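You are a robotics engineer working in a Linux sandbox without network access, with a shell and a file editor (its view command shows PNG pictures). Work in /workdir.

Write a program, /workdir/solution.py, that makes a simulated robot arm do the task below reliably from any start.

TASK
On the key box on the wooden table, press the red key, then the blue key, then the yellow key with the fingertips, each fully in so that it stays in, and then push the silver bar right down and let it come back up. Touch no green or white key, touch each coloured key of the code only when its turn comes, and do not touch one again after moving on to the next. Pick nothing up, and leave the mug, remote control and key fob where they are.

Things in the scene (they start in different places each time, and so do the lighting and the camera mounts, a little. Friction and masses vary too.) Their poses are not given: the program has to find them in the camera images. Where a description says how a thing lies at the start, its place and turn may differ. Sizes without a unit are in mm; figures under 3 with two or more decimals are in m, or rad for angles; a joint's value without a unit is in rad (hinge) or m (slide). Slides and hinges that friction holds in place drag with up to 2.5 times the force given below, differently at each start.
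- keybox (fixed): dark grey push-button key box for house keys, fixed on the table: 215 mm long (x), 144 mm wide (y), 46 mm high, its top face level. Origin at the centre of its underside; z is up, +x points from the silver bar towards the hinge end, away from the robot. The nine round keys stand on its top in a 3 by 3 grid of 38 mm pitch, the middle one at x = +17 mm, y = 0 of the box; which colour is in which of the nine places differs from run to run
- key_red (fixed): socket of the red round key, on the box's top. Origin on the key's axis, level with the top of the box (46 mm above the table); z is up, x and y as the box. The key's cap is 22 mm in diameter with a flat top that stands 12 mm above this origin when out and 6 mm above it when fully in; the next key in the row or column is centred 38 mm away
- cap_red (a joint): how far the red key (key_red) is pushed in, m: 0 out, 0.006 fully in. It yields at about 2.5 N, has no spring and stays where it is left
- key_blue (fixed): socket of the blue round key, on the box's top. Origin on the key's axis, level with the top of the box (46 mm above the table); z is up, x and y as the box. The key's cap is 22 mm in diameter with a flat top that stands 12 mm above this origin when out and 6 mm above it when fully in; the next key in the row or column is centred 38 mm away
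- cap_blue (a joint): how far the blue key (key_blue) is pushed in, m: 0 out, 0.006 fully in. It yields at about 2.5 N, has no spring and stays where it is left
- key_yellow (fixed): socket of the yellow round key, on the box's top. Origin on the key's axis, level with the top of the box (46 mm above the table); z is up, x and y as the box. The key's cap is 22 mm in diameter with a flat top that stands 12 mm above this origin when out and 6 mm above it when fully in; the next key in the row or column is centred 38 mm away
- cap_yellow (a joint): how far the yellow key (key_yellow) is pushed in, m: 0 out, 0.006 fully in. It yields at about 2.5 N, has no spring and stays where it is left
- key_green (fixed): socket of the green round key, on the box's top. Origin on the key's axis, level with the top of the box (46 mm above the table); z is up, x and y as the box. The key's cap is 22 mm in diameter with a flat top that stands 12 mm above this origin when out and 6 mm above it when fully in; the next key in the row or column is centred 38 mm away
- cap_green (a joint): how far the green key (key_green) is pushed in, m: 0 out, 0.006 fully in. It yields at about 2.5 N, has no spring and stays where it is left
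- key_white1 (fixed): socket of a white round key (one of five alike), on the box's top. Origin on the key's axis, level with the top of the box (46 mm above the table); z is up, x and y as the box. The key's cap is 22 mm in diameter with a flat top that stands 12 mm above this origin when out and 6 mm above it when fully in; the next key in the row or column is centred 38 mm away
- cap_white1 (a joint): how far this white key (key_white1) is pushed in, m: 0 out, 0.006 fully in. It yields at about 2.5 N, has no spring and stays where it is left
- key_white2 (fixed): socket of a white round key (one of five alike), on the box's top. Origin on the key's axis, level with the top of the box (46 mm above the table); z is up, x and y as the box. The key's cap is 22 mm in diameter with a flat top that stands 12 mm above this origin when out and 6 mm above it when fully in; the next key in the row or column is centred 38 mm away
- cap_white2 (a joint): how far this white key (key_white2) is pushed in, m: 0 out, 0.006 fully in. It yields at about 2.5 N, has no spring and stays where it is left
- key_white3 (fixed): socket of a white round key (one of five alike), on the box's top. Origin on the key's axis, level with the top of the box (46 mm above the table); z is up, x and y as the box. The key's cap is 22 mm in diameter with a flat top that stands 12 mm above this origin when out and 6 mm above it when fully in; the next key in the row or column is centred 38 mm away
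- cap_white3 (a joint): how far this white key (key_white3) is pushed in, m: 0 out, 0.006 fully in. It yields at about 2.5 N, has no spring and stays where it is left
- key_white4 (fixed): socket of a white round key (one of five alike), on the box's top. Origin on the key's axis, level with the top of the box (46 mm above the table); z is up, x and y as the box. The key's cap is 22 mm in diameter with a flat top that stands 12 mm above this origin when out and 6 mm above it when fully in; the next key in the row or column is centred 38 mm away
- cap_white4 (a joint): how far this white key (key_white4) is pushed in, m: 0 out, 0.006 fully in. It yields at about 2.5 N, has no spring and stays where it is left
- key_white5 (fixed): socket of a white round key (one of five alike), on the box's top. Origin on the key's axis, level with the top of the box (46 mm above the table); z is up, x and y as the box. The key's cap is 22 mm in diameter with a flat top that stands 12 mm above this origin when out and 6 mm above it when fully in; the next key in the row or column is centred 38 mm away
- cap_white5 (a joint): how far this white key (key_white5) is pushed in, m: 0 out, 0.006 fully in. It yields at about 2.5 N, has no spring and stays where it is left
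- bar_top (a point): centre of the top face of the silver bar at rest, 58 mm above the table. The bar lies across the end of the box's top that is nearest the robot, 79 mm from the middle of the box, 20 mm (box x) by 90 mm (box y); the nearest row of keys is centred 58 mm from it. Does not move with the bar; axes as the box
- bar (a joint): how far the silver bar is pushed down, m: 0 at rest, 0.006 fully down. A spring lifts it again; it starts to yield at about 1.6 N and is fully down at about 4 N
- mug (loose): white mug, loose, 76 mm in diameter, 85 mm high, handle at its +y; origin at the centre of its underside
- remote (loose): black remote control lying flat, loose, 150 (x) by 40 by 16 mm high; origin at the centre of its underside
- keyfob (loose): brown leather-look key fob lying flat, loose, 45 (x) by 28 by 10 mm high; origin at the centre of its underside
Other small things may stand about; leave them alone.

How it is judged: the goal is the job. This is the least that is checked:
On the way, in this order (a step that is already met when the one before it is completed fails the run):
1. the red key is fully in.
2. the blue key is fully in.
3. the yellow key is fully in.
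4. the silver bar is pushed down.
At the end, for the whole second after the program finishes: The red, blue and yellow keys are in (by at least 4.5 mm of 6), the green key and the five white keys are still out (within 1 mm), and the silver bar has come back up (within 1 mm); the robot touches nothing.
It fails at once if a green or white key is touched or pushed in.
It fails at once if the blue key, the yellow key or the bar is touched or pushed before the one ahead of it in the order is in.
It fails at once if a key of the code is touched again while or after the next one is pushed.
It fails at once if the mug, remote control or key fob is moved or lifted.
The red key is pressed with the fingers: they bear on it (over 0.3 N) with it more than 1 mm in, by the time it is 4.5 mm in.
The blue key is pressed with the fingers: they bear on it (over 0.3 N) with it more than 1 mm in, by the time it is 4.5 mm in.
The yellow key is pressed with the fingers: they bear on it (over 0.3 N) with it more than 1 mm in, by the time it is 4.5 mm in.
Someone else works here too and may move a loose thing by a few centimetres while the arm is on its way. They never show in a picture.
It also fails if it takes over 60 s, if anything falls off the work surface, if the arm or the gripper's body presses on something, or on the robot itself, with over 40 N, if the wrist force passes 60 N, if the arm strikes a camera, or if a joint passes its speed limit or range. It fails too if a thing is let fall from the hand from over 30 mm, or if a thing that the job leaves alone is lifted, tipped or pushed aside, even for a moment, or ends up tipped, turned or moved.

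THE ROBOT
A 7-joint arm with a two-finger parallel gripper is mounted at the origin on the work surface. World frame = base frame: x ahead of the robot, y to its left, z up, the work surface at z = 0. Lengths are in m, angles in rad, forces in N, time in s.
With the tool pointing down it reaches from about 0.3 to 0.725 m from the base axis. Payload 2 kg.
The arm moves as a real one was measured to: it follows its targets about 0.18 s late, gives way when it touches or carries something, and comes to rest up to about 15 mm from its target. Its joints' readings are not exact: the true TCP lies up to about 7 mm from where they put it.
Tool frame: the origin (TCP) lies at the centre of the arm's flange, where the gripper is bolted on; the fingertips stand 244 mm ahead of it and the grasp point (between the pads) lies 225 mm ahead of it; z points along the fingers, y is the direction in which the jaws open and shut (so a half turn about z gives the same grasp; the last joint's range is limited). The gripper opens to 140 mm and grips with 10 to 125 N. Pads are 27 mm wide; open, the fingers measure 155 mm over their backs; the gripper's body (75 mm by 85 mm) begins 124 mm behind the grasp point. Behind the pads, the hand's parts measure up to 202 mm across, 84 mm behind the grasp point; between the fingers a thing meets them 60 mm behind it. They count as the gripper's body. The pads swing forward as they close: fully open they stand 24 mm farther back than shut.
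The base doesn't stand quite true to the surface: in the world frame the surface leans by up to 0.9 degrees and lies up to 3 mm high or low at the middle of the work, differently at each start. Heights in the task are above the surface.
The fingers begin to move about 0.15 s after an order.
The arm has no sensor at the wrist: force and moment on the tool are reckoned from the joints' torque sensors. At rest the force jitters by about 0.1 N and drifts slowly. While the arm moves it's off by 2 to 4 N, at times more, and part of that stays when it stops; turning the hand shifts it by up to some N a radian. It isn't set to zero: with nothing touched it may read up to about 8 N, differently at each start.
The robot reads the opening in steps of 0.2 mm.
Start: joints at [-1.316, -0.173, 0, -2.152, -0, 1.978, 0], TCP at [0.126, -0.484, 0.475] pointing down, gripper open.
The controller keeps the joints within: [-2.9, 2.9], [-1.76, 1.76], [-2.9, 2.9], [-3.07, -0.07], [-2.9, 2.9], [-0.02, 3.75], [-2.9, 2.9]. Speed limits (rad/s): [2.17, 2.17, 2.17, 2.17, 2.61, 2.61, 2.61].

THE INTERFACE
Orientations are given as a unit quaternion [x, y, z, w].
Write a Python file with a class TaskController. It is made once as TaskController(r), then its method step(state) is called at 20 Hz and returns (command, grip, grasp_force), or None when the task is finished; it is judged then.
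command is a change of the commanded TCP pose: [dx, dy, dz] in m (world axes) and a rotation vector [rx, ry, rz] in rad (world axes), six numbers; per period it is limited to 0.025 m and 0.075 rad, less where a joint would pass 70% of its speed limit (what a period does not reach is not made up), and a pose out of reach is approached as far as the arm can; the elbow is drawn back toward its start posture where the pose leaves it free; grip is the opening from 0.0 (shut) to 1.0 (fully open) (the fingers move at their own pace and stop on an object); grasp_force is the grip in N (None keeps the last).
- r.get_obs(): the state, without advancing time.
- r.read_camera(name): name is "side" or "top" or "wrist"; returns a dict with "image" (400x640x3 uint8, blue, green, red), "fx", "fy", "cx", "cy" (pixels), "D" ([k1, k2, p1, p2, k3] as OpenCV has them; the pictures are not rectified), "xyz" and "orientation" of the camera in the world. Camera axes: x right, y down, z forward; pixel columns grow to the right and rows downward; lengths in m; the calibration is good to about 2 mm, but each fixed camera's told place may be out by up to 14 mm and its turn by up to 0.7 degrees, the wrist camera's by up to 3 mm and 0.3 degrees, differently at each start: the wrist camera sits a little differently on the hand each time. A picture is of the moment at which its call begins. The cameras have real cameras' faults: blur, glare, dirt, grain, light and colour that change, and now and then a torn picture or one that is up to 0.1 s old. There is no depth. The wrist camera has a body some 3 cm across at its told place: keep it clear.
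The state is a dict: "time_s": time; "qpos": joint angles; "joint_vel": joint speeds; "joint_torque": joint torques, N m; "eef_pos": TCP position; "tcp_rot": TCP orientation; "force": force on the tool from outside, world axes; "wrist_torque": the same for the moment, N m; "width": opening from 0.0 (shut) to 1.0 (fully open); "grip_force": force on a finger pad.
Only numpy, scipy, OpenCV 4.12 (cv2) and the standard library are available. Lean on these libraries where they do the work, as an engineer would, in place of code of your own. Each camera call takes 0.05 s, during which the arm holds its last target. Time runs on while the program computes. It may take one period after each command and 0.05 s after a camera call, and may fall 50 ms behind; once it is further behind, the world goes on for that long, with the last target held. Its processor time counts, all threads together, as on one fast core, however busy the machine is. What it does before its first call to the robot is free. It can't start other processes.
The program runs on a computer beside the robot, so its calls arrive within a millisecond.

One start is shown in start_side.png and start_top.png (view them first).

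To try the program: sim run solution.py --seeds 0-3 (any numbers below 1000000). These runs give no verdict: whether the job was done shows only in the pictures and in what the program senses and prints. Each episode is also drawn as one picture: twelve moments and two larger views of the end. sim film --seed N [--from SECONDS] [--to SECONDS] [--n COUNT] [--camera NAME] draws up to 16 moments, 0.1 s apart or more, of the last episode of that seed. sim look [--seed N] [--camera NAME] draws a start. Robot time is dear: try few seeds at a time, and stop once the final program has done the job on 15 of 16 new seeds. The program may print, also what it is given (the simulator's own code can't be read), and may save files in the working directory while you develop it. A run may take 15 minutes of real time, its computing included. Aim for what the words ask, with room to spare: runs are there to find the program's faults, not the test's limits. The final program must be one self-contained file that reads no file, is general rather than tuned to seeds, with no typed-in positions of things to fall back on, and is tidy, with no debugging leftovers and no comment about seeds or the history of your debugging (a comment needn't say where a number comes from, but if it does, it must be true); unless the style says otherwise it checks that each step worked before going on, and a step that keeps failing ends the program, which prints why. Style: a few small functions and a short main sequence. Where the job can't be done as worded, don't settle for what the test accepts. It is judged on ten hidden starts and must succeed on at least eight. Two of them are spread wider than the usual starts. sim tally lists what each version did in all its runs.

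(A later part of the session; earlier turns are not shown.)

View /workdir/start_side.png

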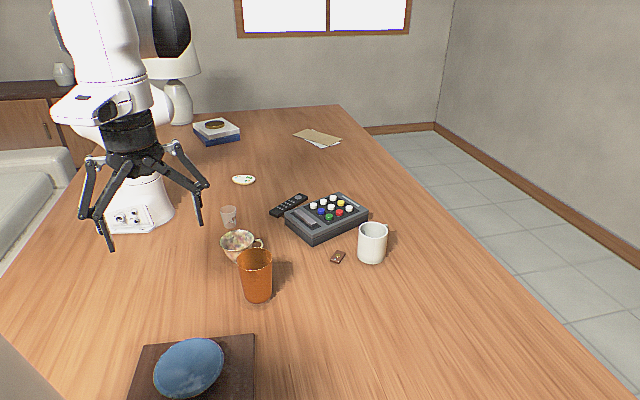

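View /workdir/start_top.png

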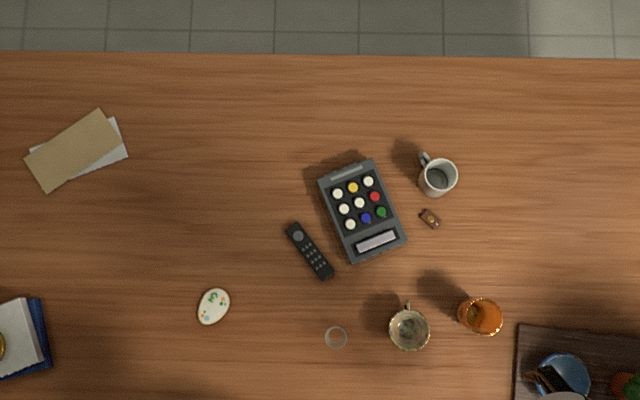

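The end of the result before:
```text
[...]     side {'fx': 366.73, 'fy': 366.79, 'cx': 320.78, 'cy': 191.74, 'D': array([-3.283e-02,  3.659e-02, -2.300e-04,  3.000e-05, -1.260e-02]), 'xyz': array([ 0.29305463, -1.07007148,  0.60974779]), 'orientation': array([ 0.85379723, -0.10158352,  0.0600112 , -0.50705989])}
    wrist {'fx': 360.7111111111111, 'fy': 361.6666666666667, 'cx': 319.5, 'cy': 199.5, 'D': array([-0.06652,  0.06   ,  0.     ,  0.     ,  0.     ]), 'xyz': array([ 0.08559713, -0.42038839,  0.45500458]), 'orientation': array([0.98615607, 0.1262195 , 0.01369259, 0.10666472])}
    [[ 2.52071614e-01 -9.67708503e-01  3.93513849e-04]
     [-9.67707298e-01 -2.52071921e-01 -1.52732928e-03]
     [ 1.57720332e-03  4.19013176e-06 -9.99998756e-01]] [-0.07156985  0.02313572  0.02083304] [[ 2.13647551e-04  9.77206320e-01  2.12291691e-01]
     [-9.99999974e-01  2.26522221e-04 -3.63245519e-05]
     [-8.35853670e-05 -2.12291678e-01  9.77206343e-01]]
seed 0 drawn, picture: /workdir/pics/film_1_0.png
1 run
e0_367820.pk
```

```bash
cd /workdir; cat > vis0.py <<'E'
import numpy as np, cv2, pickle, time
from scipy.spatial.transform import Rotation as R
GRID=np.array([(i,j) for i in(-1,0,1) for j in(-1,0,1)])*0.038
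def project(c,P):
    r=R.from_quat(c['orientation']).inv()
    K=np.array([[c['fx'],0,c['cx']],[0,c['fy'],c['cy']],[0,0,1]])
    return cv2.projectPoints(np.asarray(P,float)-c['xyz'],r.as_rotvec(),np.zeros(3),K,c['D'])[0][:,0]
def plan(c,o,n,res,z):
    r=R.from_quat(c['orientation']).inv().as_matrix()
    K=np.array([[c['fx'],0,c['cx']],[0,c['fy'],c['cy']],[0,0,1]])
    H=r@np.column_stack([(res,0,0),(0,res,0),np.array([*o,z])-c['xyz']])
    m=cv2.initUndistortRectifyMap(K,c['D'],np.linalg.inv(H),np.eye(3),n,cv2.CV_32FC1)
    return cv2.remap(c['image'],*m,cv2.INTER_LINEAR)
def find(c):
    res=.002;o=(.25,-.55)
    im=plan(c,o,(300,550),res,.058)
    v=np.log(im.max(2).astype(np.float32)+10)
    d=np.hypot(*np.mgrid[-11:12,-11:12])*res
    a=d<.009;b=(d>.015)&(d<.021)
    s=np.clip(cv2.filter2D(v,-1,a/a.sum()-b/b.sum()),-1,.7)
    best=(-9,)
    for y in np.radians(np.arange(-45,45,3)):
        k=np.zeros((61,61),np.float32)
        g=np.rint(GRID@np.array([[np.cos(y),np.sin(y)],[-np.sin(y),np.cos(y)]])/res).astype(int)+30
        k[g[:,1],g[:,0]]=1/9
        _,m,_,l=cv2.minMaxLoc(cv2.filter2D(s,-1,k))
        best=max(best,(m,l,y))
    return np.array(best[1])*res+o,best[2],best[0]
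E
(cat vis0.py; cat <<'E') > e1.py
class TaskController:
    def __init__(s,r):
        s.r=r;s.g=s.main();s.log=[];s.pics=[]
    def step(s,st):
        s.st=st
        c=next(s.g,None)
        if c is None:
            pickle.dump((s.log,s.pics),open('d/e1_%d.pk'%(abs(s.pics[0][1]['xyz'][0])*1e6),'wb'));return
        s.log.append((st,s.p.copy()))
        return c,0.,40
    def move(s,p,q,T):
        p0=s.p.copy();rv=(q*s.q.inv()).as_rotvec();n=int(T*20);u=np.linspace(0,1,n+1);u=u*u*(3-2*u)
        for d in np.diff(u):
            s.p=s.p+(p-p0)*d
            yield np.r_[(p-p0)*d,rv*d]
        s.q=q
        for i in range(20): yield np.zeros(6)
        print(s.st['time_s'],(s.st['eef_pos']-p).round(4),(R.from_quat(s.st['tcp_rot'])*q.inv()).as_rotvec().round(4),s.st['force'].round(1))
        s.pics.append((s.st,s.r.read_camera('wrist')))
    def main(s):
        s.p=s.st['eef_pos'].copy();s.q=R.from_quat(s.st['tcp_rot'])
        c=s.r.read_camera('top');s.pics.append((s.st,c))
        xy,y,m=find(c);print(xy,y,m)
        q=R.from_euler('xz',[np.pi,y]);B=R.from_euler('z',y)
        o=np.r_[xy,.058+.244]
        yield from s.move(o+B.apply([.05,0,.15]),q,3.5)
        yield from s.move(o+B.apply([.06,0,.06]),q,1)
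        yield from s.move(o+B.apply([.038,.038,.03]),q,1)
        yield from s.move(o+B.apply([0,-.038,.03]),q,1)
        yield from s.move(o+B.apply([-.038,0,.03]),q,1)
        yield from s.move(o+B.apply([-.096,0,.03]),q,1)
E
sim run e1.py --seeds 0-2; ls d
python3 -c "
import pickle,glob,cv2,numpy as np
D=[pickle.load(open(f,'rb'))[1] for f in sorted(glob.glob('d/e1*'))]
cv2.imwrite('m.png',np.vstack([np.hstack([d[i][1]['image'] for d in D]) for i in (1,2,3,5)]))"
```

View /workdir/m.png

```text
seed 0: ran (16.27 s, 0.12 s of it while the program computed)
  peaks (forces smoothed over 0.04 s; joint_speed as a share of its limit): {'wrist_N': 0.83, 'joint_speed': 0.24}
  printed:
    [ 0.618 -0.112] -0.3141592653589793 0.699999988079071
    4.6667 [-0.0054  0.0015 -0.0018] [-0.0167 -0.0028 -0.0099] [-5.7  1.2 -5.3]
    6.7167 [ 0.0016  0.0007 -0.0002] [-0.0133  0.0137 -0.0187] [-5.   1.5 -4.6]
    8.7667 [ 0.006  -0.0015 -0.0016] [-0.0084  0.013   0.0164] [-4.8  0.6 -4.2]
    10.8167 [ 0.0069  0.0003 -0.0017] [-0.0181  0.0178 -0.017 ] [-4.6  0.6 -3.9]
    12.8667 [ 0.0064 -0.003  -0.0019] [-0.0107  0.0165  0.0209] [-4.4  0.5 -4.9]
    14.9167 [ 0.0066 -0.0034 -0.0019] [-0.0107  0.0179  0.0209] [-4.9  0.3 -4.6]
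seed 1: ran (16.27 s, 0.12 s of it while the program computed)
  peaks (forces smoothed over 0.04 s; joint_speed as a share of its limit): {'wrist_N': 0.91, 'joint_speed': 0.38}
  printed:
    [0.622 0.206] 0.3141592653589793 0.699999988079071
    4.6667 [-0.0034 -0.0012 -0.0036] [-0.0142 -0.0086 -0.0216] [-0.1  4.5 -1.7]
    6.7167 [ 0.0015  0.0004 -0.0013] [-0.016   0.0057 -0.02  ] [ 0.3  4.6 -0.6]
    8.7667 [ 0.0062  0.0007 -0.0016] [-0.0125  0.0064  0.0137] [ 1.7  4.4 -0.3]
    10.8167 [ 0.0062  0.0024 -0.0018] [-0.0232  0.0059 -0.0183] [ 2.4  4.4 -1.3]
    12.8667 [ 0.0074 -0.0005 -0.0019] [-0.0173  0.0085  0.0199] [ 1.6  4.  -0.4]
    14.9167 [ 0.0075  0.0002 -0.002 ] [-0.0172  0.0103  0.0199] [ 1.6  5.3 -1.3]
seed 2: ran (16.28 s, 0.13 s of it while the program computed)
  peaks (forces smoothed over 0.04 s; joint_speed as a share of its limit): {'wrist_N': 0.86, 'joint_speed': 0.2}
  printed:
    [ 0.58  -0.052] 0.0 0.699999988079071
    4.6833 [-0.0055  0.0015 -0.002 ] [-0.0093 -0.0067 -0.0229] [ 0.5  1.6 -2.4]
    6.7333 [ 0.0018  0.0007 -0.    ] [-0.0163  0.0124 -0.0183] [-0.7  1.1 -3.7]
    8.7833 [ 0.0068 -0.0012 -0.002 ] [-0.0105  0.0136  0.0165] [-0.1  0.6 -4.4]
    10.8333 [ 0.0071  0.0005 -0.0019] [-0.0194  0.0171 -0.0169] [ 0.3  0.6 -5. ]
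    12.8833 [ 0.0068 -0.0033 -0.002 ] [-0.0122  0.0168  0.0203] [ 0.8  0.3 -4.3]
    14.9333 [ 0.0072 -0.0002 -0.002 ] [-0.0135  0.0187  0.0148] [ 1.1  1.7 -4.7]
seed 0 drawn, picture: /workdir/pics/film_4_0.png
seed 1 drawn, picture: /workdir/pics/film_4_1.png
seed 2 drawn, picture: /workdir/pics/film_4_2.png
3 run
e0_367820.pk
e1_355270.pk
e1_355296.pk
e1_367820.pk
```

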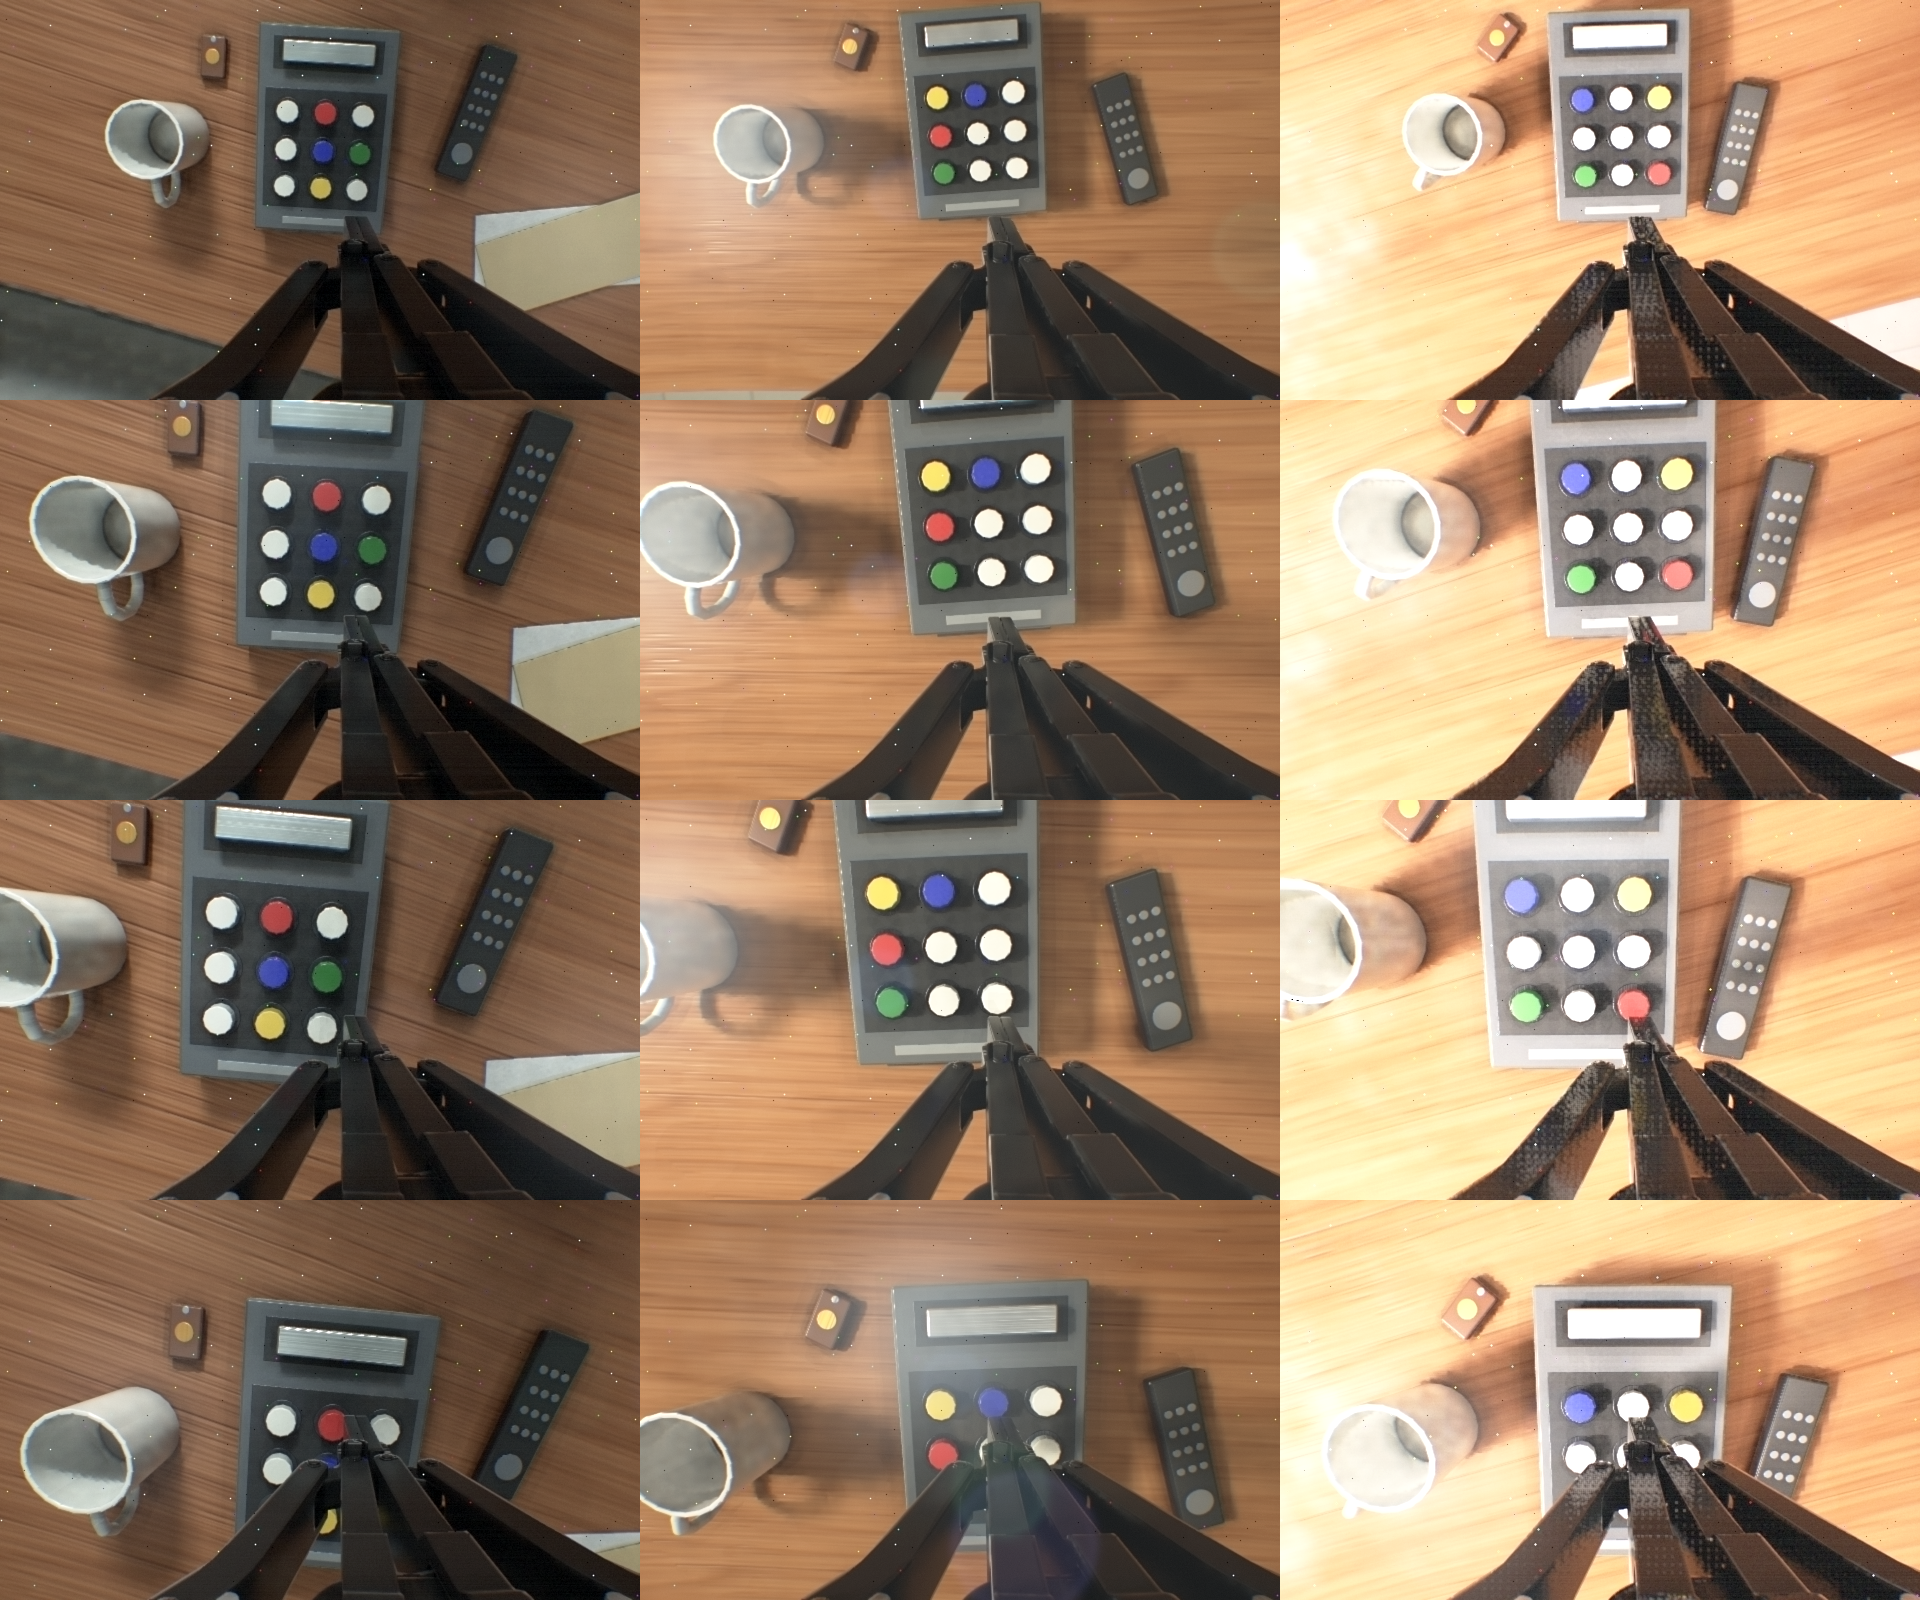

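```bash
cd /workdir; cat > solution.py <<'E'
"""Enter the code red, blue, yellow on the key box, then push and release its bar.

The top camera finds the key pad, the wrist camera measures it from close by, and the
shut fingertips press each key down until they feel its end stop.

A pad pose is [x, y, z, yaw]: the top of the middle key, with the axes of the box.
"""
import cv2
import numpy as np
from scipy.optimize import least_squares, linear_sum_assignment
from scipy.spatial.transform import Rotation

CODE = ("red", "blue", "yellow")
HUES = {"red": 0, "yellow": 52, "green": 125, "blue": 235}  # degrees

# The box, in the pad's frame.
KEYS = 0.038 * np.array([(i, j, 0) for i in (-1, 0, 1) for j in (-1, 0, 1)])
BAR = np.array([-0.096, 0, 0])
PAD_HEIGHT = 0.058
STROKE = 0.006

# Places of the fingertips, in the pad's frame.
FAR_VIEW = np.array([0.03, 0, 0.15])
NEAR_VIEW = np.array([0.06, 0, 0.06])
HOVER = np.array([0, 0, 0.018])

FINGER_LENGTH = 0.244
GRIP_FORCE = 30
PRESS_FORCE = 14  # over twice the drag of the stiffest key
PERIOD = 0.05
LAG_STEPS = 4
TRIES = 3


class Failure(Exception):
    """A step did not work; the message says why."""


# ---------------------------------------------------------------- seeing

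def to_world(pad, points):
    return pad[:3] + Rotation.from_euler("z", pad[3]).apply(points)


def camera_model(shot):
    """The camera matrix and the rotation from world to camera axes."""
    matrix = np.array([[shot["fx"], 0, shot["cx"]], [0, shot["fy"], shot["cy"]], [0, 0, 1]])
    return matrix, Rotation.from_quat(shot["orientation"]).inv()


def project(shot, points):
    matrix, turn = camera_model(shot)
    return cv2.projectPoints(points - shot["xyz"], turn.as_rotvec(), np.zeros(3),
                             matrix, np.asarray(shot["D"]))[0][:, 0]


def plan_view(shot, centre, half, cell):
    """The level plane through centre, 2 * half + 1 cells square: columns x, rows y."""
    matrix, turn = camera_model(shot)
    corner = centre - [half * cell, half * cell, 0] - shot["xyz"]
    rays = turn.apply([(cell, 0, 0), (0, cell, 0), corner]).T
    maps = cv2.initUndistortRectifyMap(matrix, np.asarray(shot["D"]), np.linalg.inv(rays),
                                       np.eye(3), (2 * half + 1,) * 2, cv2.CV_32FC1)
    return cv2.remap(shot["image"], *maps, cv2.INTER_LINEAR, borderMode=cv2.BORDER_REPLICATE)


def colours_at(shot, points):
    return np.array([np.median(plan_view(shot, p, 4, 0.001), axis=(0, 1)) for p in points])


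def search_grid(shot, centre, reach, cell=0.002):
    """Rough pose, up to quarter turns, of the best 3 by 3 grid of bright discs on dark."""
    view = plan_view(shot, centre, round(reach / cell), cell)
    radius = np.hypot(*np.mgrid[-11:12, -11:12]) * cell
    disc, ring = radius < 0.010, (radius > 0.013) & (radius < 0.021)
    brightness = np.log(view.max(axis=2).astype(np.float32) + 10)
    discs = np.tanh(1.5 * cv2.filter2D(brightness, -1, disc / disc.sum() - ring / ring.sum()))
    matches = []
    for yaw in np.radians(np.arange(-45, 45, 3)):
        spots = np.rint(Rotation.from_euler("z", yaw).apply(KEYS) / cell).astype(int) + 30
        grid = np.zeros((61, 61), np.float32)
        grid[spots[:, 1], spots[:, 0]] = 1 / len(KEYS)
        _, score, _, place = cv2.minMaxLoc(cv2.filter2D(discs, -1, grid, borderType=cv2.BORDER_CONSTANT))
        matches.append((score, place, yaw))
    score, place, yaw = max(matches)
    if score < 0.4:
        raise Failure("no key pad in the picture")
    return np.r_[centre[:2] + np.array(place) * cell - reach, centre[2], yaw]


def cap_pixel(shot, guess, half=34, cell=0.0005):
    """Image position of the middle of the key cap that lies near a world point."""
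    view = cv2.medianBlur(plan_view(shot, guess, half, cell).max(axis=2), 5)
    mask = cv2.threshold(view, 0, 1, cv2.THRESH_OTSU)[1]
    count, _, stats, centres = cv2.connectedComponentsWithStats(mask)
    if count < 2:
        raise Failure("a key is not visible")
    centre = centres[1 + stats[1:, cv2.CC_STAT_AREA].argmax()]
    return project(shot, guess + [np.r_[(centre - half) * cell, 0]])[0]


def fit_grid(shot, pad):
    """Refine a pad pose, height included, on the nine caps in a close picture."""
    for _ in range(2):
        seen = np.array([cap_pixel(shot, key) for key in to_world(pad, KEYS)])
        fit = least_squares(lambda pose: (project(shot, to_world(pose, KEYS)) - seen).ravel(),
                            pad, loss="soft_l1", f_scale=0.5, x_scale="jac")
        pad = fit.x
    if np.sqrt(np.mean(fit.fun ** 2)) > 1.2 or abs(pad[2] - PAD_HEIGHT) > 0.025:
        raise Failure("the keys seen do not fit the box's grid")
    return pad


def face_bar(shot, pad):
    """Of the quarter turns that point away from the robot, the one that shows the bar."""
    along = BAR + np.linspace([0, -0.03, 0], [0, 0.03, 0], 5)

    def contrast(pose):
        before, on, behind = (np.log(colours_at(shot, to_world(pose, along + [x, 0, 0])).max(axis=1) + 10)
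                              for x in (-0.016, 0, 0.016))
        return np.median(on - np.maximum(before, behind))

    poses = [pad + [0, 0, 0, turn * np.pi / 2] for turn in (-1, 0, 1)]
    best = max((p for p in poses if p[:2] @ [np.cos(p[3]), np.sin(p[3])] > 0), key=contrast)
    if contrast(best) < 0.15:
        raise Failure("no silver bar beside the keys")
    return best


def name_keys(shot, pad):
    """Place of each coloured key in the pad's frame."""
    colours = colours_at(shot, to_world(pad, KEYS))
    balanced = colours / (np.median(colours, axis=0) + 1)  # most keys are white
    hue, saturation, _ = cv2.cvtColor(np.float32([balanced]), cv2.COLOR_BGR2HSV)[0].T
    off = (hue - np.array([*HUES.values()])[:, None] + 180) % 360 - 180
    likeness = saturation * np.exp(-(off / 35) ** 2)
    names, places = linear_sum_assignment(likeness, maximize=True)
    if likeness[names, places].min() < 0.05 + np.delete(likeness, places, axis=1).max():
        raise Failure("the keys' colours are unclear")
    return dict(zip(HUES, KEYS[places]))
E
cat > t1.py <<'E'
from solution import *
import pickle,glob,time
np.set_printoptions(precision=4,suppress=True,linewidth=150)
for f in sorted(glob.glob('d/e1*')):
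    log,P=pickle.load(open(f,'rb'))
    t=time.process_time();c=P[0][1];p=face_bar(c,search_grid(c,np.array([.5,0,.058]),.55));print(p,time.process_time()-t,name_keys(c,p))
    for st,c in P[1:4]:
        try:
            t=time.process_time();q=fit_grid(c,search_grid(c,p[:3],.11));
            seen=np.array([cap_pixel(c,k) for k in to_world(q,KEYS)])
            print('  ',q,np.std(seen-project(c,to_world(q,KEYS))).round(2),time.process_time()-t,[tuple((v[:2]/.038).astype(int).tolist()) for v in name_keys(c,q).values()])
        except Failure as e: print(e)
    T=Rotation.from_quat(st['tcp_rot'])
    print(T.inv().apply(c['xyz']-st['eef_pos']))
    uv=project(c,st['eef_pos']+T.apply([[-.0135,y,.244] for y in(-.0065,0,.0065)]))
    im=cv2.resize(P[2][1]['image'][195:265,325:395],None,fx=8,fy=8,interpolation=cv2.INTER_CUBIC)
    for u in uv: cv2.circle(im,tuple(((u-[325,195]+.5)*8).astype(int).tolist()),3,(0,0,255),-1)
    ims=globals().get('ims',[])+[im]
cv2.imwrite('m.png',np.hstack(ims))
E
python3 t1.py; python3 -c "import matplotlib"
```

View /workdir/m.png

```text
[0.62   0.208  0.058  0.2618] 0.2983829900000001 {'red': array([-0.038,  0.   ,  0.   ]), 'yellow': array([0.038, 0.   , 0.   ]), 'green': array([0.   , 0.038, 0.   ]), 'blue': array([0., 0., 0.])}
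   [0.6354 0.1833 0.0572 0.2324] 0.12 0.06997618500000002 [(-1, 0), (1, 0), (0, 1), (0, 0)]
   [0.6347 0.1854 0.0572 0.2356] 0.19 0.06832783399999998 [(-1, 0), (1, 0), (0, 1), (0, 0)]
   [0.6342 0.186  0.0576 0.2396] 0.22 0.068199444 [(-1, 0), (1, 0), (0, 1), (0, 0)]
[-0.0716  0.0232  0.0208]
[ 0.58   -0.05    0.058   0.0524] 0.29889730000000014 {'red': array([ 0.   , -0.038,  0.   ]), 'yellow': array([-0.038, -0.038,  0.   ]), 'green': array([ 0.038, -0.038,  0.   ]), 'blue': array([-0.038,  0.   ,  0.   ])}
   [ 0.5673 -0.0578  0.0576  0.0529] 0.11 0.06672293099999993 [(0, -1), (-1, -1), (1, -1), (-1, 0)]
   [ 0.5679 -0.056   0.0573  0.0547] 0.19 0.0656774630000001 [(0, -1), (-1, -1), (1, -1), (-1, 0)]
   [ 0.5677 -0.0554  0.0584  0.0564] 0.17 0.06657690300000008 [(0, -1), (-1, -1), (1, -1), (-1, 0)]
[-0.0716  0.0231  0.0208]
[ 0.616  -0.11    0.058  -0.2618] 0.2723039410000001 {'red': array([0.038, 0.038, 0.   ]), 'yellow': array([-0.038,  0.038,  0.   ]), 'green': array([ 0.038, -0.038,  0.   ]), 'blue': array([-0.038, -0.038,  0.   ])}
   [ 0.608  -0.116   0.0613 -0.2923] 0.12 0.06976029100000014 [(1, 1), (-1, 1), (1, -1), (-1, -1)]
   [ 0.6086 -0.1137  0.0607 -0.2899] 0.19 0.07083119399999971 [(1, 1), (-1, 1), (1, -1), (-1, -1)]
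   [ 0.6085 -0.1127  0.0621 -0.2884] 0.3 0.06759010700000001 [(1, 1), (-1, 1), (1, -1), (-1, -1)]
[-0.0716  0.0231  0.0208]
Traceback (most recent call last):
  File "<string>", line 1, in <module>
    import matplotlib
ModuleNotFoundError: No module named 'matplotlib'
```

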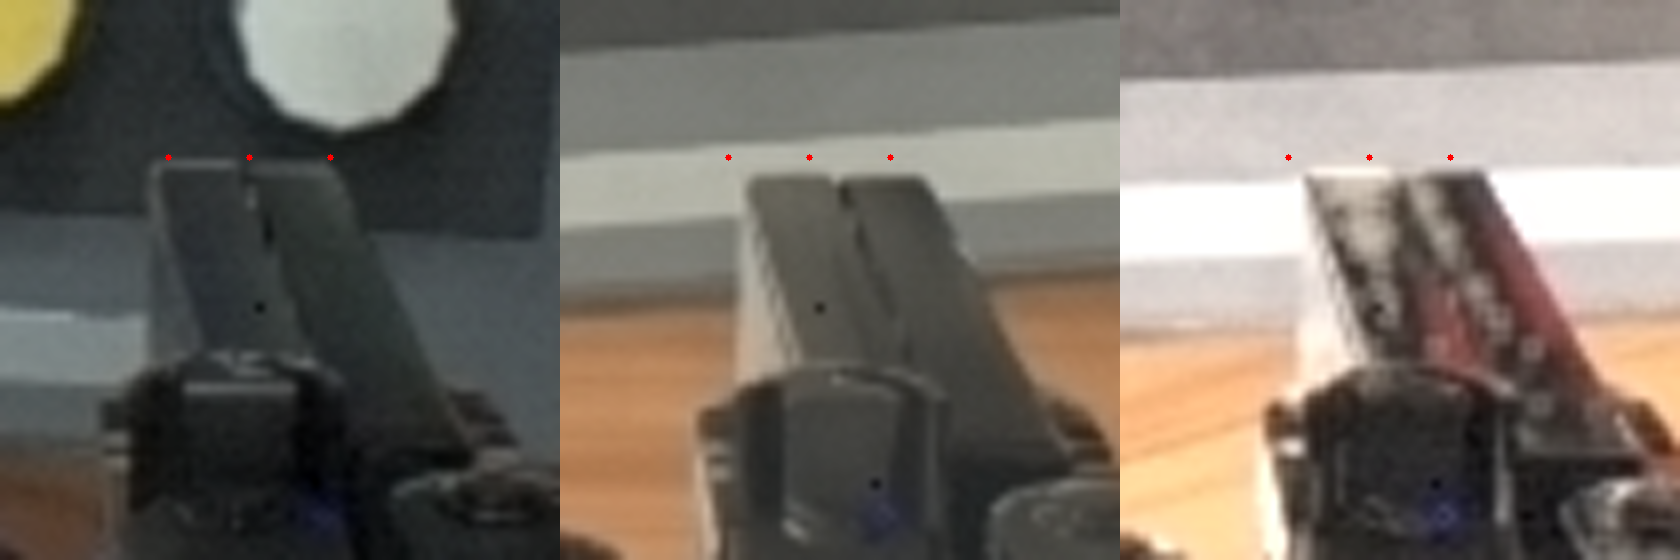

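```bash
cd /workdir; sed -i 's/FAR_VIEW = np.array(\[0.03,/FAR_VIEW = np.array([0.045,/; s/^import cv2/from collections import deque\n\nimport cv2/' solution.py; cat >> solution.py <<'E'


def find_pad(shot):
    return face_bar(shot, search_grid(shot, np.array([0, 0, PAD_HEIGHT]), ARM_REACH))


def measure_pad(shot, rough):
    """The pad's pose and its coloured keys from a wrist picture."""
    found = search_grid(shot, rough[:3], 0.11)
    found[3] += np.pi / 2 * round((rough[3] - found[3]) / (np.pi / 2))
    pad = fit_grid(shot, found)
    return pad, name_keys(shot, pad)


# ---------------------------------------------------------------- moving

class TaskController:
    """The steps are generators that yield one pose command per period."""

    def __init__(self, r):
        self.robot = r
        self.state = r.get_obs()
        yaw = Rotation.from_quat(self.state["tcp_rot"]).as_euler("xyz")[2]
        self.targets = deque([np.r_[self.tip(), yaw]], maxlen=LAG_STEPS + 1)
        self.commands = self.run()

    def step(self, state):
        self.state = state
        command = next(self.commands, None)
        return None if command is None else (command, 0.0, GRIP_FORCE)

    def run(self):
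        try:
            pad = yield from self.look("top", find_pad)
            for view in (FAR_VIEW, NEAR_VIEW):
                yield from self.move(pad, view, tolerance=0.006)
                pad, keys = yield from self.look("wrist", measure_pad, pad)
            for colour in CODE:
                yield from self.press(f"{colour} key", pad, keys[colour])
            yield from self.press("bar", pad, BAR)
            yield from self.move(pad, BAR + 3 * HOVER, tolerance=0.01)
        except Failure as failure:
            print(f"Stopped: {failure}")

    def tip(self):
        return self.state["eef_pos"] + Rotation.from_quat(self.state["tcp_rot"]).apply([0, 0, FINGER_LENGTH])

    def look(self, camera, read, *args):
        """Apply read to fresh pictures until it accepts one."""
        for _ in range(PICTURE_TRIES):
            yield from np.zeros((5, 6))
            try:
                return read(self.robot.read_camera(camera), *args)
            except Failure as failure:
                reason = failure
        raise Failure(f"{camera} camera: {reason}")

    def follow(self, target, gain=0.12):
        """Command towards [x, y, z, yaw] of the fingertips, trimming out the arm's offset."""
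        change = target - self.targets[-1]
        self.targets.append(target)
        return np.r_[change[:3] + gain * (self.targets[0][:3] - self.tip()), 0, 0, change[3]]

    def move(self, pad, place, tolerance):
        """Bring the fingertips along a straight line to a place in the pad's frame."""
        start, goal = self.targets[-1], np.r_[to_world(pad, place), pad[3]]
        duration = 0.6 + max(np.linalg.norm((goal - start)[:3]) / 0.25, abs((goal - start)[3]) / 0.7)
        for u in np.linspace(0, 1, round(duration / PERIOD)):
            yield self.follow(start + (goal - start) * u * u * (3 - 2 * u))
        settled = 0
        for _ in range(round(4 / PERIOD)):
            yield self.follow(goal)
            settled = settled + 1 if np.linalg.norm(self.tip() - goal[:3]) < tolerance else 0
            if settled > LAG_STEPS:
                return
        raise Failure(f"the fingertips did not reach {goal[:3].round(3)}")

    def push(self, floor):
        """Lower the fingertips to a hard stop: its height, or None if none is met above floor."""
        forces = []
        for _ in range(round(5 / PERIOD)):
            forces.append(self.state["force"][2])
            load = np.mean(forces[-2:]) - np.median(forces[:16])
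            if load > PRESS_FORCE:
                yield from np.zeros((5, 6))
                return self.tip()[2]
            if self.tip()[2] < floor:
                break
            yield self.follow(self.targets[-1] - [0, 0, PRESS_SPEED * PERIOD, 0], np.array([0.12, 0.12, 0]))
        return None

    def press(self, name, pad, place):
        """Push a key or the bar to its end stop and lift clear of it."""
        bottom = pad[2] - STROKE
        for _ in range(PRESS_TRIES):
            yield from self.move(pad, place + HOVER, tolerance=0.0015)
            stop = yield from self.push(bottom - 0.008)
            yield from self.move(pad, place + HOVER, tolerance=0.005)
            if stop is not None:
                print(f"The {name} is fully down.", stop - bottom)
                return
        raise Failure(f"the {name} did not reach its end stop")
E
sed -i 's/^TRIES = 3/PICTURE_TRIES = 8\nPRESS_TRIES = 2/; s/^PERIOD = 0.05/PRESS_SPEED = 0.015\nPERIOD = 0.05/; s/^FINGER_LENGTH/ARM_REACH = 0.8\nFINGER_LENGTH/' solution.py
cat > dbg_tail.py <<'E'

import pickle,os
_T=TaskController
class TaskController(_T):
    def __init__(s,r):
        s.log=[];s.pics=[];s.ph=0;s.n=0
        class W:
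            get_obs=staticmethod(r.get_obs)
            def read_camera(_,n):
                c=r.read_camera(n);s.pics.append((n,s.state,c));return c
        s.r0=r
        super().__init__(W())
    def push(s,*a):
        s.n+=1;s.ph=s.n
        z=yield from super().push(*a)
        s.pics.append(('press',s.state,s.r0.read_camera('wrist')))
        s.ph=-s.n
        return z
    def step(s,st):
        c=super().step(st)
        s.log.append((st['time_s'],s.ph,*s.tip(),*s.targets[-1][:3],*st['force'],st['width'],*(c[0][:3] if c else (0,0,0))))
        if c is None: pickle.dump((np.array(s.log),s.pics),open('d/r_%d.pk'%(abs(s.pics[0][2]['xyz'][0])*1e6),'wb'));print('log',int(abs(s.pics[0][2]['xyz'][0])*1e6))
        return c
E
cat solution.py dbg_tail.py > dbg.py; sim run dbg.py --seeds 0-1
python3 -c "
import pickle,numpy as np
np.set_printoptions(precision=1,suppress=True,linewidth=150,threshold=99999)
L,P=pickle.load(open('d/r_367820.pk','rb'));L[:,12:15]=L[:,12:15].cumsum(0)+L[0,2:5];L[:,2:8]*=1e3;L[:,11:]*=1e3
i=np.argmax(L[:,1]==1);print(L[i-20:i+130:2]);i=np.argmax(L[:,1]==4);print(L[i:i+90:2])"
```

```text
seed 0: ran (42.55 s, 0.6 s of it while the program computed)
  peaks (forces smoothed over 0.04 s; joint_speed as a share of its limit): {'wrist_N': 21.44, 'joint_speed': 0.27}
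  printed:
    The red key is fully down. 0.002082689642613267
    The blue key is fully down. 0.0014091484507520735
    The yellow key is fully down. 0.0020837083266873613
    The bar is fully down. 0.0015816012250982614
    log 367820
seed 1: ran (14.98 s, 0.58 s of it while the program computed)
  peaks (forces smoothed over 0.04 s; joint_speed as a share of its limit): {'wrist_N': 1.23, 'joint_speed': 0.41}
  printed:
    Stopped: the fingertips did not reach [0.598 0.177 0.075]
    log 355270
seed 0 drawn, picture: /workdir/pics/film_6_0.png
seed 1 drawn, picture: /workdir/pics/film_6_1.png
2 run
[[   9.1    0.   654.5  -86.    74.7  655.8  -88.1   78.6   -6.2   -0.2   -4.8    0.   654.8  -86.    75.8]
 [   9.2    0.   654.5  -87.8   74.8  655.8  -88.1   78.6   -5.8    0.5   -4.4    0.   655.1  -86.2   76.7]
 [   9.2    0.   654.3  -89.1   74.7  655.8  -88.1   78.6   -5.9    0.5   -3.8    0.   655.5  -86.    77.7]
 [   9.3    0.   654.3  -89.5   74.7  655.8  -88.1   78.6   -5.2    0.6   -3.9    0.   655.9  -85.7   78.6]
 [   9.4    0.   654.3  -89.3   74.8  655.8  -88.1   78.6   -5.6    0.6   -4.2    0.   656.3  -85.3   79.5]
 [   9.6    0.   654.5  -88.8   75.1  655.8  -88.1   78.6   -5.4    0.3   -4.4    0.   656.6  -85.1   80.4]
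 [   9.7    0.   654.8  -88.3   75.7  655.8  -88.1   78.6   -5.9   -0.5   -4.3    0.   656.9  -85.1   81.1]
 [   9.8    0.   655.2  -87.9   76.6  655.8  -88.1   78.6   -5.8   -0.9   -4.8    0.   657.   -85.1   81.6]
 [   9.8    0.   655.5  -87.8   77.3  655.8  -88.1   78.6   -5.1   -0.4   -4.2    0.   657.2  -85.2   82. ]
 [   9.9    0.   655.7  -87.9   77.9  655.8  -88.1   78.6   -5.5   -0.8   -3.8    0.   657.2  -85.2   82.2]
 [  10.1    1.   655.8  -88.    78.3  655.8  -88.1   77.8   -6.    -0.7   -4.4    0.   657.2  -85.3   81.5]
 [  10.2    1.   655.8  -88.1   78.4  655.8  -88.1   76.3   -5.5   -0.3   -4.1    0.   657.2  -85.3   80. ]
 [  10.2    1.   655.8  -88.2   78.4  655.8  -88.1   74.8   -5.7   -0.5   -3.9    0.   657.2  -85.3   78.5]
 [  10.3    1.   655.8  -88.2   78.4  655.8  -88.1   73.3   -5.5   -0.6   -4.2    0.   657.2  -85.2   77. ]
 [  10.4    1.   655.8  -88.2   78.4  655.8  -88.1   71.8   -5.5   -0.3   -4.3    0.   657.2  -85.2   75.5]
 [  10.6    1.   655.8  -88.2   78.3  655.8  -88.1   70.3   -5.4   -0.2   -4.3    0.   657.2  -85.2   74. ]
 [  10.7    1.   655.8  -88.2   78.3  655.8  -88.1   68.8   -5.4   -0.3   -4.     0.   657.2  -85.2   72.5]
 [  10.8    1.   655.7  -88.1   78.   655.8  -88.1   67.3   -5.9   -0.1   -3.9    0.   657.3  -85.2   71. ]
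 [  10.8    1.   655.3  -88.1   77.1  655.8  -88.1   65.8   -5.6    0.3   -3.3    0.   657.4  -85.2   69.5]
 [  10.9    1.   655.1  -88.    75.8  655.8  -88.1   64.3   -5.4    0.5   -4.2    0.   657.5  -85.2   68. ]
 [  11.1    1.   655.2  -88.    74.2  655.8  -88.1   62.8   -5.2    0.4   -4.3    0.   657.7  -85.2   66.5]
 [  11.2    1.   655.4  -88.    72.5  655.8  -88.1   61.3   -5.9    0.1   -4.8    0.   657.8  -85.2   65. ]
 [  11.2    1.   655.6  -88.    70.9  655.8  -88.1   59.8   -6.2   -0.    -4.9    0.   657.9  -85.3   63.5]
 [  11.3    1.   655.8  -88.    69.3  655.8  -88.1   58.3   -6.7    0.6   -5.1    0.   657.9  -85.3   62. ]
 [  11.4    1.   656.   -88.1   67.9  655.8  -88.1   56.8   -6.1    0.5   -4.8    0.   657.8  -85.3   60.5]
 [  11.6    1.   656.1  -88.1   66.4  655.8  -88.1   55.3   -5.6    1.1   -4.5    0.   657.8  -85.3   59. ]
 [  11.7    1.   656.1  -88.1   64.9  655.8  -88.1   53.8   -5.7    0.9   -4.     0.   657.7  -85.3   57.5]
 [  11.8    1.   656.1  -88.1   63.4  655.8  -88.1   52.3   -5.1    0.2   -4.2    0.   657.7  -85.3   56. ]
 [  11.8    1.   656.2  -88.    63.   655.8  -88.1   50.8   -6.1    0.5   -2.8   -0.   657.6  -85.3   54.5]
 [  11.9    1.   656.2  -88.    63.   655.8  -88.1   49.3   -5.7    0.6   -1.3   -0.   657.5  -85.4   53. ]
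 [  12.1    1.   656.2  -88.    63.   655.8  -88.1   47.8   -6.3    0.6   -1.1   -0.   657.4  -85.4   51.5]
 [  12.2    1.   656.2  -88.    62.9  655.8  -88.1   46.3   -6.3    0.7    0.4    0.   657.3  -85.4   50. ]
 [  12.2    1.   656.2  -88.    62.9  655.8  -88.1   44.8   -6.4    0.9    0.8    0.   657.2  -85.4   48.5]
 [  12.3    1.   656.2  -88.    62.4  655.8  -88.1   43.3   -6.6    1.1    1.1    0.   657.1  -85.4   47. ]
 [  12.4    1.   656.2  -88.    61.7  655.8  -88.1   41.8   -6.6    0.9    0.9    0.   657.1  -85.5   45.5]
 [  12.6    1.   656.2  -88.    60.9  655.8  -88.1   40.3   -5.8    1.     1.3    0.   657.   -85.5   44. ]
 [  12.7    1.   656.2  -87.9   59.9  655.8  -88.1   38.8   -5.7    1.2    1.3    0.   656.9  -85.5   42.5]
 [  12.8    1.   656.2  -87.9   58.7  655.8  -88.1   37.3   -6.     1.4    1.6    0.   656.8  -85.6   41. ]
 [  12.8    1.   656.2  -87.9   57.3  655.8  -88.1   35.8   -5.5    1.3    1.5    0.   656.8  -85.6   39.5]
 [  12.9    1.   656.2  -87.9   56.8  655.8  -88.1   34.3   -7.8    1.     4.6    0.   656.7  -85.7   38. ]
 [  13.1    1.   656.2  -87.9   56.8  655.8  -88.1   32.8   -7.5    1.     6.1    0.   656.6  -85.7   36.5]
 [  13.2    1.   656.2  -87.9   56.8  655.8  -88.1   31.3   -7.3    1.     6.4    0.   656.5  -85.8   35. ]
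 [  13.2    1.   656.1  -87.9   56.8  655.8  -88.1   29.8   -7.4    1.     7.     0.   656.4  -85.8   33.5]
 [  13.3    1.   656.1  -87.9   56.8  655.8  -88.1   28.3   -7.4    0.9    7.7    0.   656.4  -85.9   32. ]
 [  13.4    1.   656.1  -87.9   56.7  655.8  -88.1   26.8   -7.9    1.1    8.6    0.   656.3  -85.9   30.5]
 [  13.6    1.   656.1  -87.9   56.7  655.8  -88.1   25.3   -8.1    1.1    9.5    0.   656.2  -86.    29. ]
 [  13.7    1.   656.1  -87.9   56.7  655.8  -88.1   24.6   -8.4    1.3   10.4    0.   656.2  -86.    28.2]
 [  13.8    1.   656.1  -87.9   56.7  655.8  -88.1   24.6   -8.8    1.1   11.2    0.   656.2  -86.    28.2]
 [  13.8    1.   656.1  -87.9   56.7  655.8  -88.1   24.6   -8.5    1.2   11.2    0.   656.2  -86.    28.2]
 [  14.    -1.   656.1  -87.9   56.7  655.8  -88.1   25.3   -8.5    1.3   11.3    0.   656.1  -86.1   21.7]
 [  14.1   -1.   656.1  -87.9   56.6  655.8  -88.1   30.2   -9.8    1.4   15.1    0.   656.1  -86.1   19. ]
 [  14.2   -1.   656.1  -87.9   56.5  655.8  -88.1   38.6  -10.2    1.5   16.7    0.   656.   -86.2   19.8]
 [  14.3   -1.   656.1  -87.9   56.5  655.8  -88.1   48.9  -10.4    1.6   17.1    0.   656.   -86.2   23.5]
 [  14.4   -1.   656.1  -87.9   56.5  655.8  -88.1   59.6  -10.     1.4   15.7    0.   655.9  -86.3   29.3]
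 [  14.5   -1.   656.1  -87.9   56.6  655.8  -88.1   69.1   -9.4    1.5   12.9    0.   655.9  -86.3   36.4]
 [  14.6   -1.   656.1  -87.9   56.7  655.8  -88.1   76.    -8.5    1.4    9.4    0.   655.8  -86.4   43.3]
 [  14.7   -1.   656.2  -87.9   56.8  655.8  -88.1   78.6   -7.6    1.     5.9    0.   655.7  -86.4   48.3]
 [  14.8   -1.   656.2  -87.9   56.9  655.8  -88.1   78.6   -7.2    1.     2.9    0.   655.6  -86.5   52.5]
 [  14.9   -1.   656.3  -87.9   57.   655.8  -88.1   78.6   -6.8    1.     0.9   -0.   655.5  -86.5   57.6]
 [  15.    -1.   656.3  -87.9   57.1  655.8  -88.1   78.6   -6.3    1.    -1.8   -0.   655.4  -86.6   62.8]
 [  15.1   -1.   656.3  -88.1   57.2  655.8  -88.1   78.6   -4.8    0.7   -4.     0.   655.3  -86.6   67.9]
 [  15.2   -1.   656.7  -88.8   58.3  655.8  -88.1   78.6   -5.5    0.    -4.1    0.   655.1  -86.5   72.9]
 [  15.3   -1.   657.7  -89.5   61.4  655.8  -88.1   78.6   -4.8   -0.3   -5.4    0.   654.8  -86.2   77.2]
 [  15.4   -1.   657.9  -89.6   66.1  655.8  -88.1   78.6   -5.7    0.2   -6.3    0.   654.3  -85.8   80.5]
 [  15.5   -1.   657.6  -89.5   71.2  655.8  -88.1   78.6   -5.9    0.1   -5.5    0.   653.8  -85.5   82.6]
 [  15.6   -1.   657.1  -89.2   75.8  655.8  -88.1   78.6   -4.9   -0.3   -5.4    0.   653.5  -85.2   83.5]
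 [  15.7   -1.   656.8  -88.9   78.9  655.8  -88.1   78.6   -4.     1.2   -5.1    0.   653.2  -85.    83.6]
 [  15.8   -1.   656.6  -88.5   80.4  655.8  -88.1   78.6   -4.4    1.2   -6.     0.   653.   -84.9   83.2]
 [  15.9   -1.   656.5  -88.3   80.6  653.2  -89.5   78.6   -4.7    1.1   -6.1    0.   650.2  -86.2   82.7]
 [  16.    -1.   656.4  -88.3   80.6  646.   -93.4   78.6   -4.6    1.5   -5.9    0.   642.9  -90.1   82.2]
 [  16.1   -1.   655.9  -89.5   80.4  635.4  -99.2   78.6   -4.1    2.    -5.2    0.   631.8  -95.8   81.8]
 [  16.2   -1.   651.7  -92.4   79.4  622.6 -106.1   78.6   -3.7    0.9   -4.7    0.   617.8 -102.9   81.5]
 [  16.3   -1.   642.5  -97.2   78.2  608.6 -113.7   78.6   -4.2    0.9   -5.2    0.   602.1 -110.9   81.5]
 [  16.4   -1.   630.8 -103.9   77.6  594.6 -121.2   78.6   -4.5    1.1   -5.5    0.   586.2 -119.    81.7]
 [  16.5   -1.   616.9 -112.5   77.8  581.7 -128.2   78.6   -3.5    1.8   -5.5    0.   571.4 -126.3   82. ]]
[[ 35.6   4.  516.8 -86.6  78.4 516.6 -86.3  77.8  -5.5  -0.1  -5.2   0.  525.9 -84.6  76.3]
 [ 35.8   4.  517.1 -86.5  78.4 516.6 -86.3  76.3  -5.8  -0.1  -5.    0.  525.8 -84.6  74.8]
 [ 35.9   4.  517.  -86.4  78.  516.6 -86.3  74.8  -6.4  -0.1  -4.5   0.  525.7 -84.5  73.3]
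 [ 36.    4.  516.7 -86.2  77.1 516.6 -86.3  73.3  -5.8   0.3  -3.8   0.  525.6 -84.5  71.8]
 [ 36.    4.  516.6 -86.2  75.8 516.6 -86.3  71.8  -5.2  -0.1  -3.2   0.  525.6 -84.5  70.3]
 [ 36.1   4.  516.8 -86.2  74.4 516.6 -86.3  70.3  -5.1   0.6  -3.1   0.  525.6 -84.6  68.8]
 [ 36.2   4.  517.  -86.2  72.8 516.6 -86.3  68.8  -4.4   0.8  -3.5   0.  525.5 -84.6  67.3]
 [ 36.4   4.  517.3 -86.2  71.3 516.6 -86.3  67.3  -5.5   0.7  -4.2   0.  525.3 -84.6  65.8]
 [ 36.5   4.  517.5 -86.2  69.8 516.6 -86.3  65.8  -5.7   0.9  -4.2   0.  525.1 -84.6  64.3]
 [ 36.5   4.  517.7 -86.3  68.5 516.6 -86.3  64.3  -5.2   1.2  -3.9   0.  524.8 -84.6  62.8]
 [ 36.6   4.  518.  -86.3  67.1 516.6 -86.3  62.8  -6.2   1.1  -4.1   0.  524.5 -84.6  61.3]
 [ 36.8   4.  518.2 -86.3  65.8 516.6 -86.3  61.3  -6.2   0.7  -4.3   0.  524.1 -84.6  59.8]
 [ 36.9   4.  518.4 -86.3  64.5 516.6 -86.3  59.8  -5.4   1.   -3.1   0.  523.7 -84.6  58.3]
 [ 37.    4.  518.5 -86.4  63.1 516.6 -86.3  58.3  -4.7   1.4  -3.4   0.  523.3 -84.6  56.8]
 [ 37.    4.  518.6 -86.3  62.1 516.6 -86.3  56.8  -5.5   0.9  -3.   -0.  522.8 -84.5  55.3]
 [ 37.1   4.  518.6 -86.3  61.8 516.6 -86.3  55.3  -5.7   0.8  -2.1  -0.  522.3 -84.5  53.8]
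 [ 37.2   4.  518.6 -86.3  61.4 516.6 -86.3  53.8  -5.6   0.6  -2.1  -0.  521.8 -84.5  52.3]
 [ 37.4   4.  518.6 -86.3  60.8 516.6 -86.3  52.3  -6.    0.3  -1.8  -0.  521.3 -84.5  50.8]
 [ 37.5   4.  518.7 -86.3  59.8 516.6 -86.3  50.8  -5.5   0.4  -1.2  -0.  520.8 -84.5  49.3]
 [ 37.5   4.  518.7 -86.3  58.9 516.6 -86.3  49.3  -5.6   0.3  -0.8  -0.  520.3 -84.5  47.8]
 [ 37.6   4.  518.7 -86.3  57.9 516.6 -86.3  47.8  -6.    0.1  -0.3  -0.  519.8 -84.4  46.3]
 [ 37.8   4.  518.6 -86.3  57.  516.6 -86.3  46.3  -6.   -0.2   0.3  -0.  519.3 -84.4  44.8]
 [ 37.9   4.  518.7 -86.2  56.4 516.6 -86.3  44.8  -7.9   0.4   4.1  -0.  518.8 -84.5  43.3]
 [ 38.    4.  518.7 -86.2  56.4 516.6 -86.3  43.3  -7.8   0.8   4.5  -0.  518.2 -84.5  41.8]
 [ 38.    4.  518.7 -86.2  56.4 516.6 -86.3  41.8  -7.9   0.4   5.2  -0.  517.7 -84.5  40.3]
 [ 38.1   4.  518.6 -86.2  56.3 516.6 -86.3  40.3  -8.2   0.5   6.7  -0.  517.2 -84.5  38.8]
 [ 38.2   4.  518.6 -86.2  56.3 516.6 -86.3  38.8  -8.6   0.6   8.   -0.  516.7 -84.5  37.3]
 [ 38.4   4.  518.6 -86.2  56.2 516.6 -86.3  37.3  -8.7   0.8   9.8  -0.  516.2 -84.5  35.8]
 [ 38.5   4.  518.6 -86.2  56.2 516.6 -86.3  37.3  -9.3   1.   11.1   0.  516.2 -84.5  35.8]
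 [ 38.5   4.  518.6 -86.2  56.2 516.6 -86.3  37.3  -9.2   1.1  11.4   0.  516.2 -84.5  35.8]
 [ 38.6  -4.  518.6 -86.2  56.2 516.6 -86.3  37.3  -9.2   1.   11.1   0.  516.  -84.5  33.8]
 [ 38.8  -4.  518.6 -86.2  56.1 516.6 -86.3  39.6  -9.4   1.   12.2   0.  515.5 -84.6  31.9]
 [ 38.9  -4.  518.6 -86.2  56.1 516.6 -86.3  45.5  -9.6   1.1  13.9   0.  515.  -84.6  33.3]
 [ 39.   -4.  518.6 -86.2  56.1 516.6 -86.3  53.6  -9.5   1.2  12.8   0.  514.5 -84.6  37.2]
 [ 39.1  -4.  518.6 -86.2  56.2 516.6 -86.3  62.3  -8.5   1.7  10.7   0.  514.  -84.6  43. ]
 [ 39.2  -4.  518.6 -86.2  56.3 516.6 -86.3  70.4  -7.7   1.6   6.8  -0.  513.6 -84.6  49.9]
 [ 39.3  -4.  518.6 -86.2  56.4 516.6 -86.3  76.3  -6.8   1.5   2.8  -0.  513.1 -84.7  56.7]
 [ 39.4  -4.  518.7 -86.2  56.6 516.6 -86.3  78.6  -6.    1.4  -0.1   0.  512.6 -84.7  61.8]
 [ 39.5  -4.  518.7 -86.3  57.6 516.6 -86.3  78.6  -6.9   1.7  -1.3   0.  512.  -84.7  66.1]
 [ 39.6  -4.  518.7 -86.3  60.1 516.6 -86.3  78.6  -6.1   2.1  -2.4   0.  511.5 -84.7  70.6]
 [ 39.7  -4.  518.7 -86.4  63.5 516.6 -86.3  78.6  -5.1   1.3  -4.4   0.  511.  -84.6  74.5]
 [ 39.8  -4.  518.9 -86.9  66.6 516.6 -86.3  78.6  -4.9   1.3  -4.8   0.  510.5 -84.5  77.5]
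 [ 39.9  -4.  518.4 -87.3  69.6 516.6 -86.3  78.6  -4.9   1.5  -5.2   0.  510.  -84.3  79.9]
 [ 40.   -4.  517.8 -87.4  72.6 516.6 -86.3  78.6  -4.3   1.   -5.8   0.  509.7 -84.   81.5]
 [ 40.1  -4.  517.3 -87.4  75.4 516.6 -86.3  78.6  -5.5   0.8  -6.3   0.  509.4 -83.7  82.4]]
```

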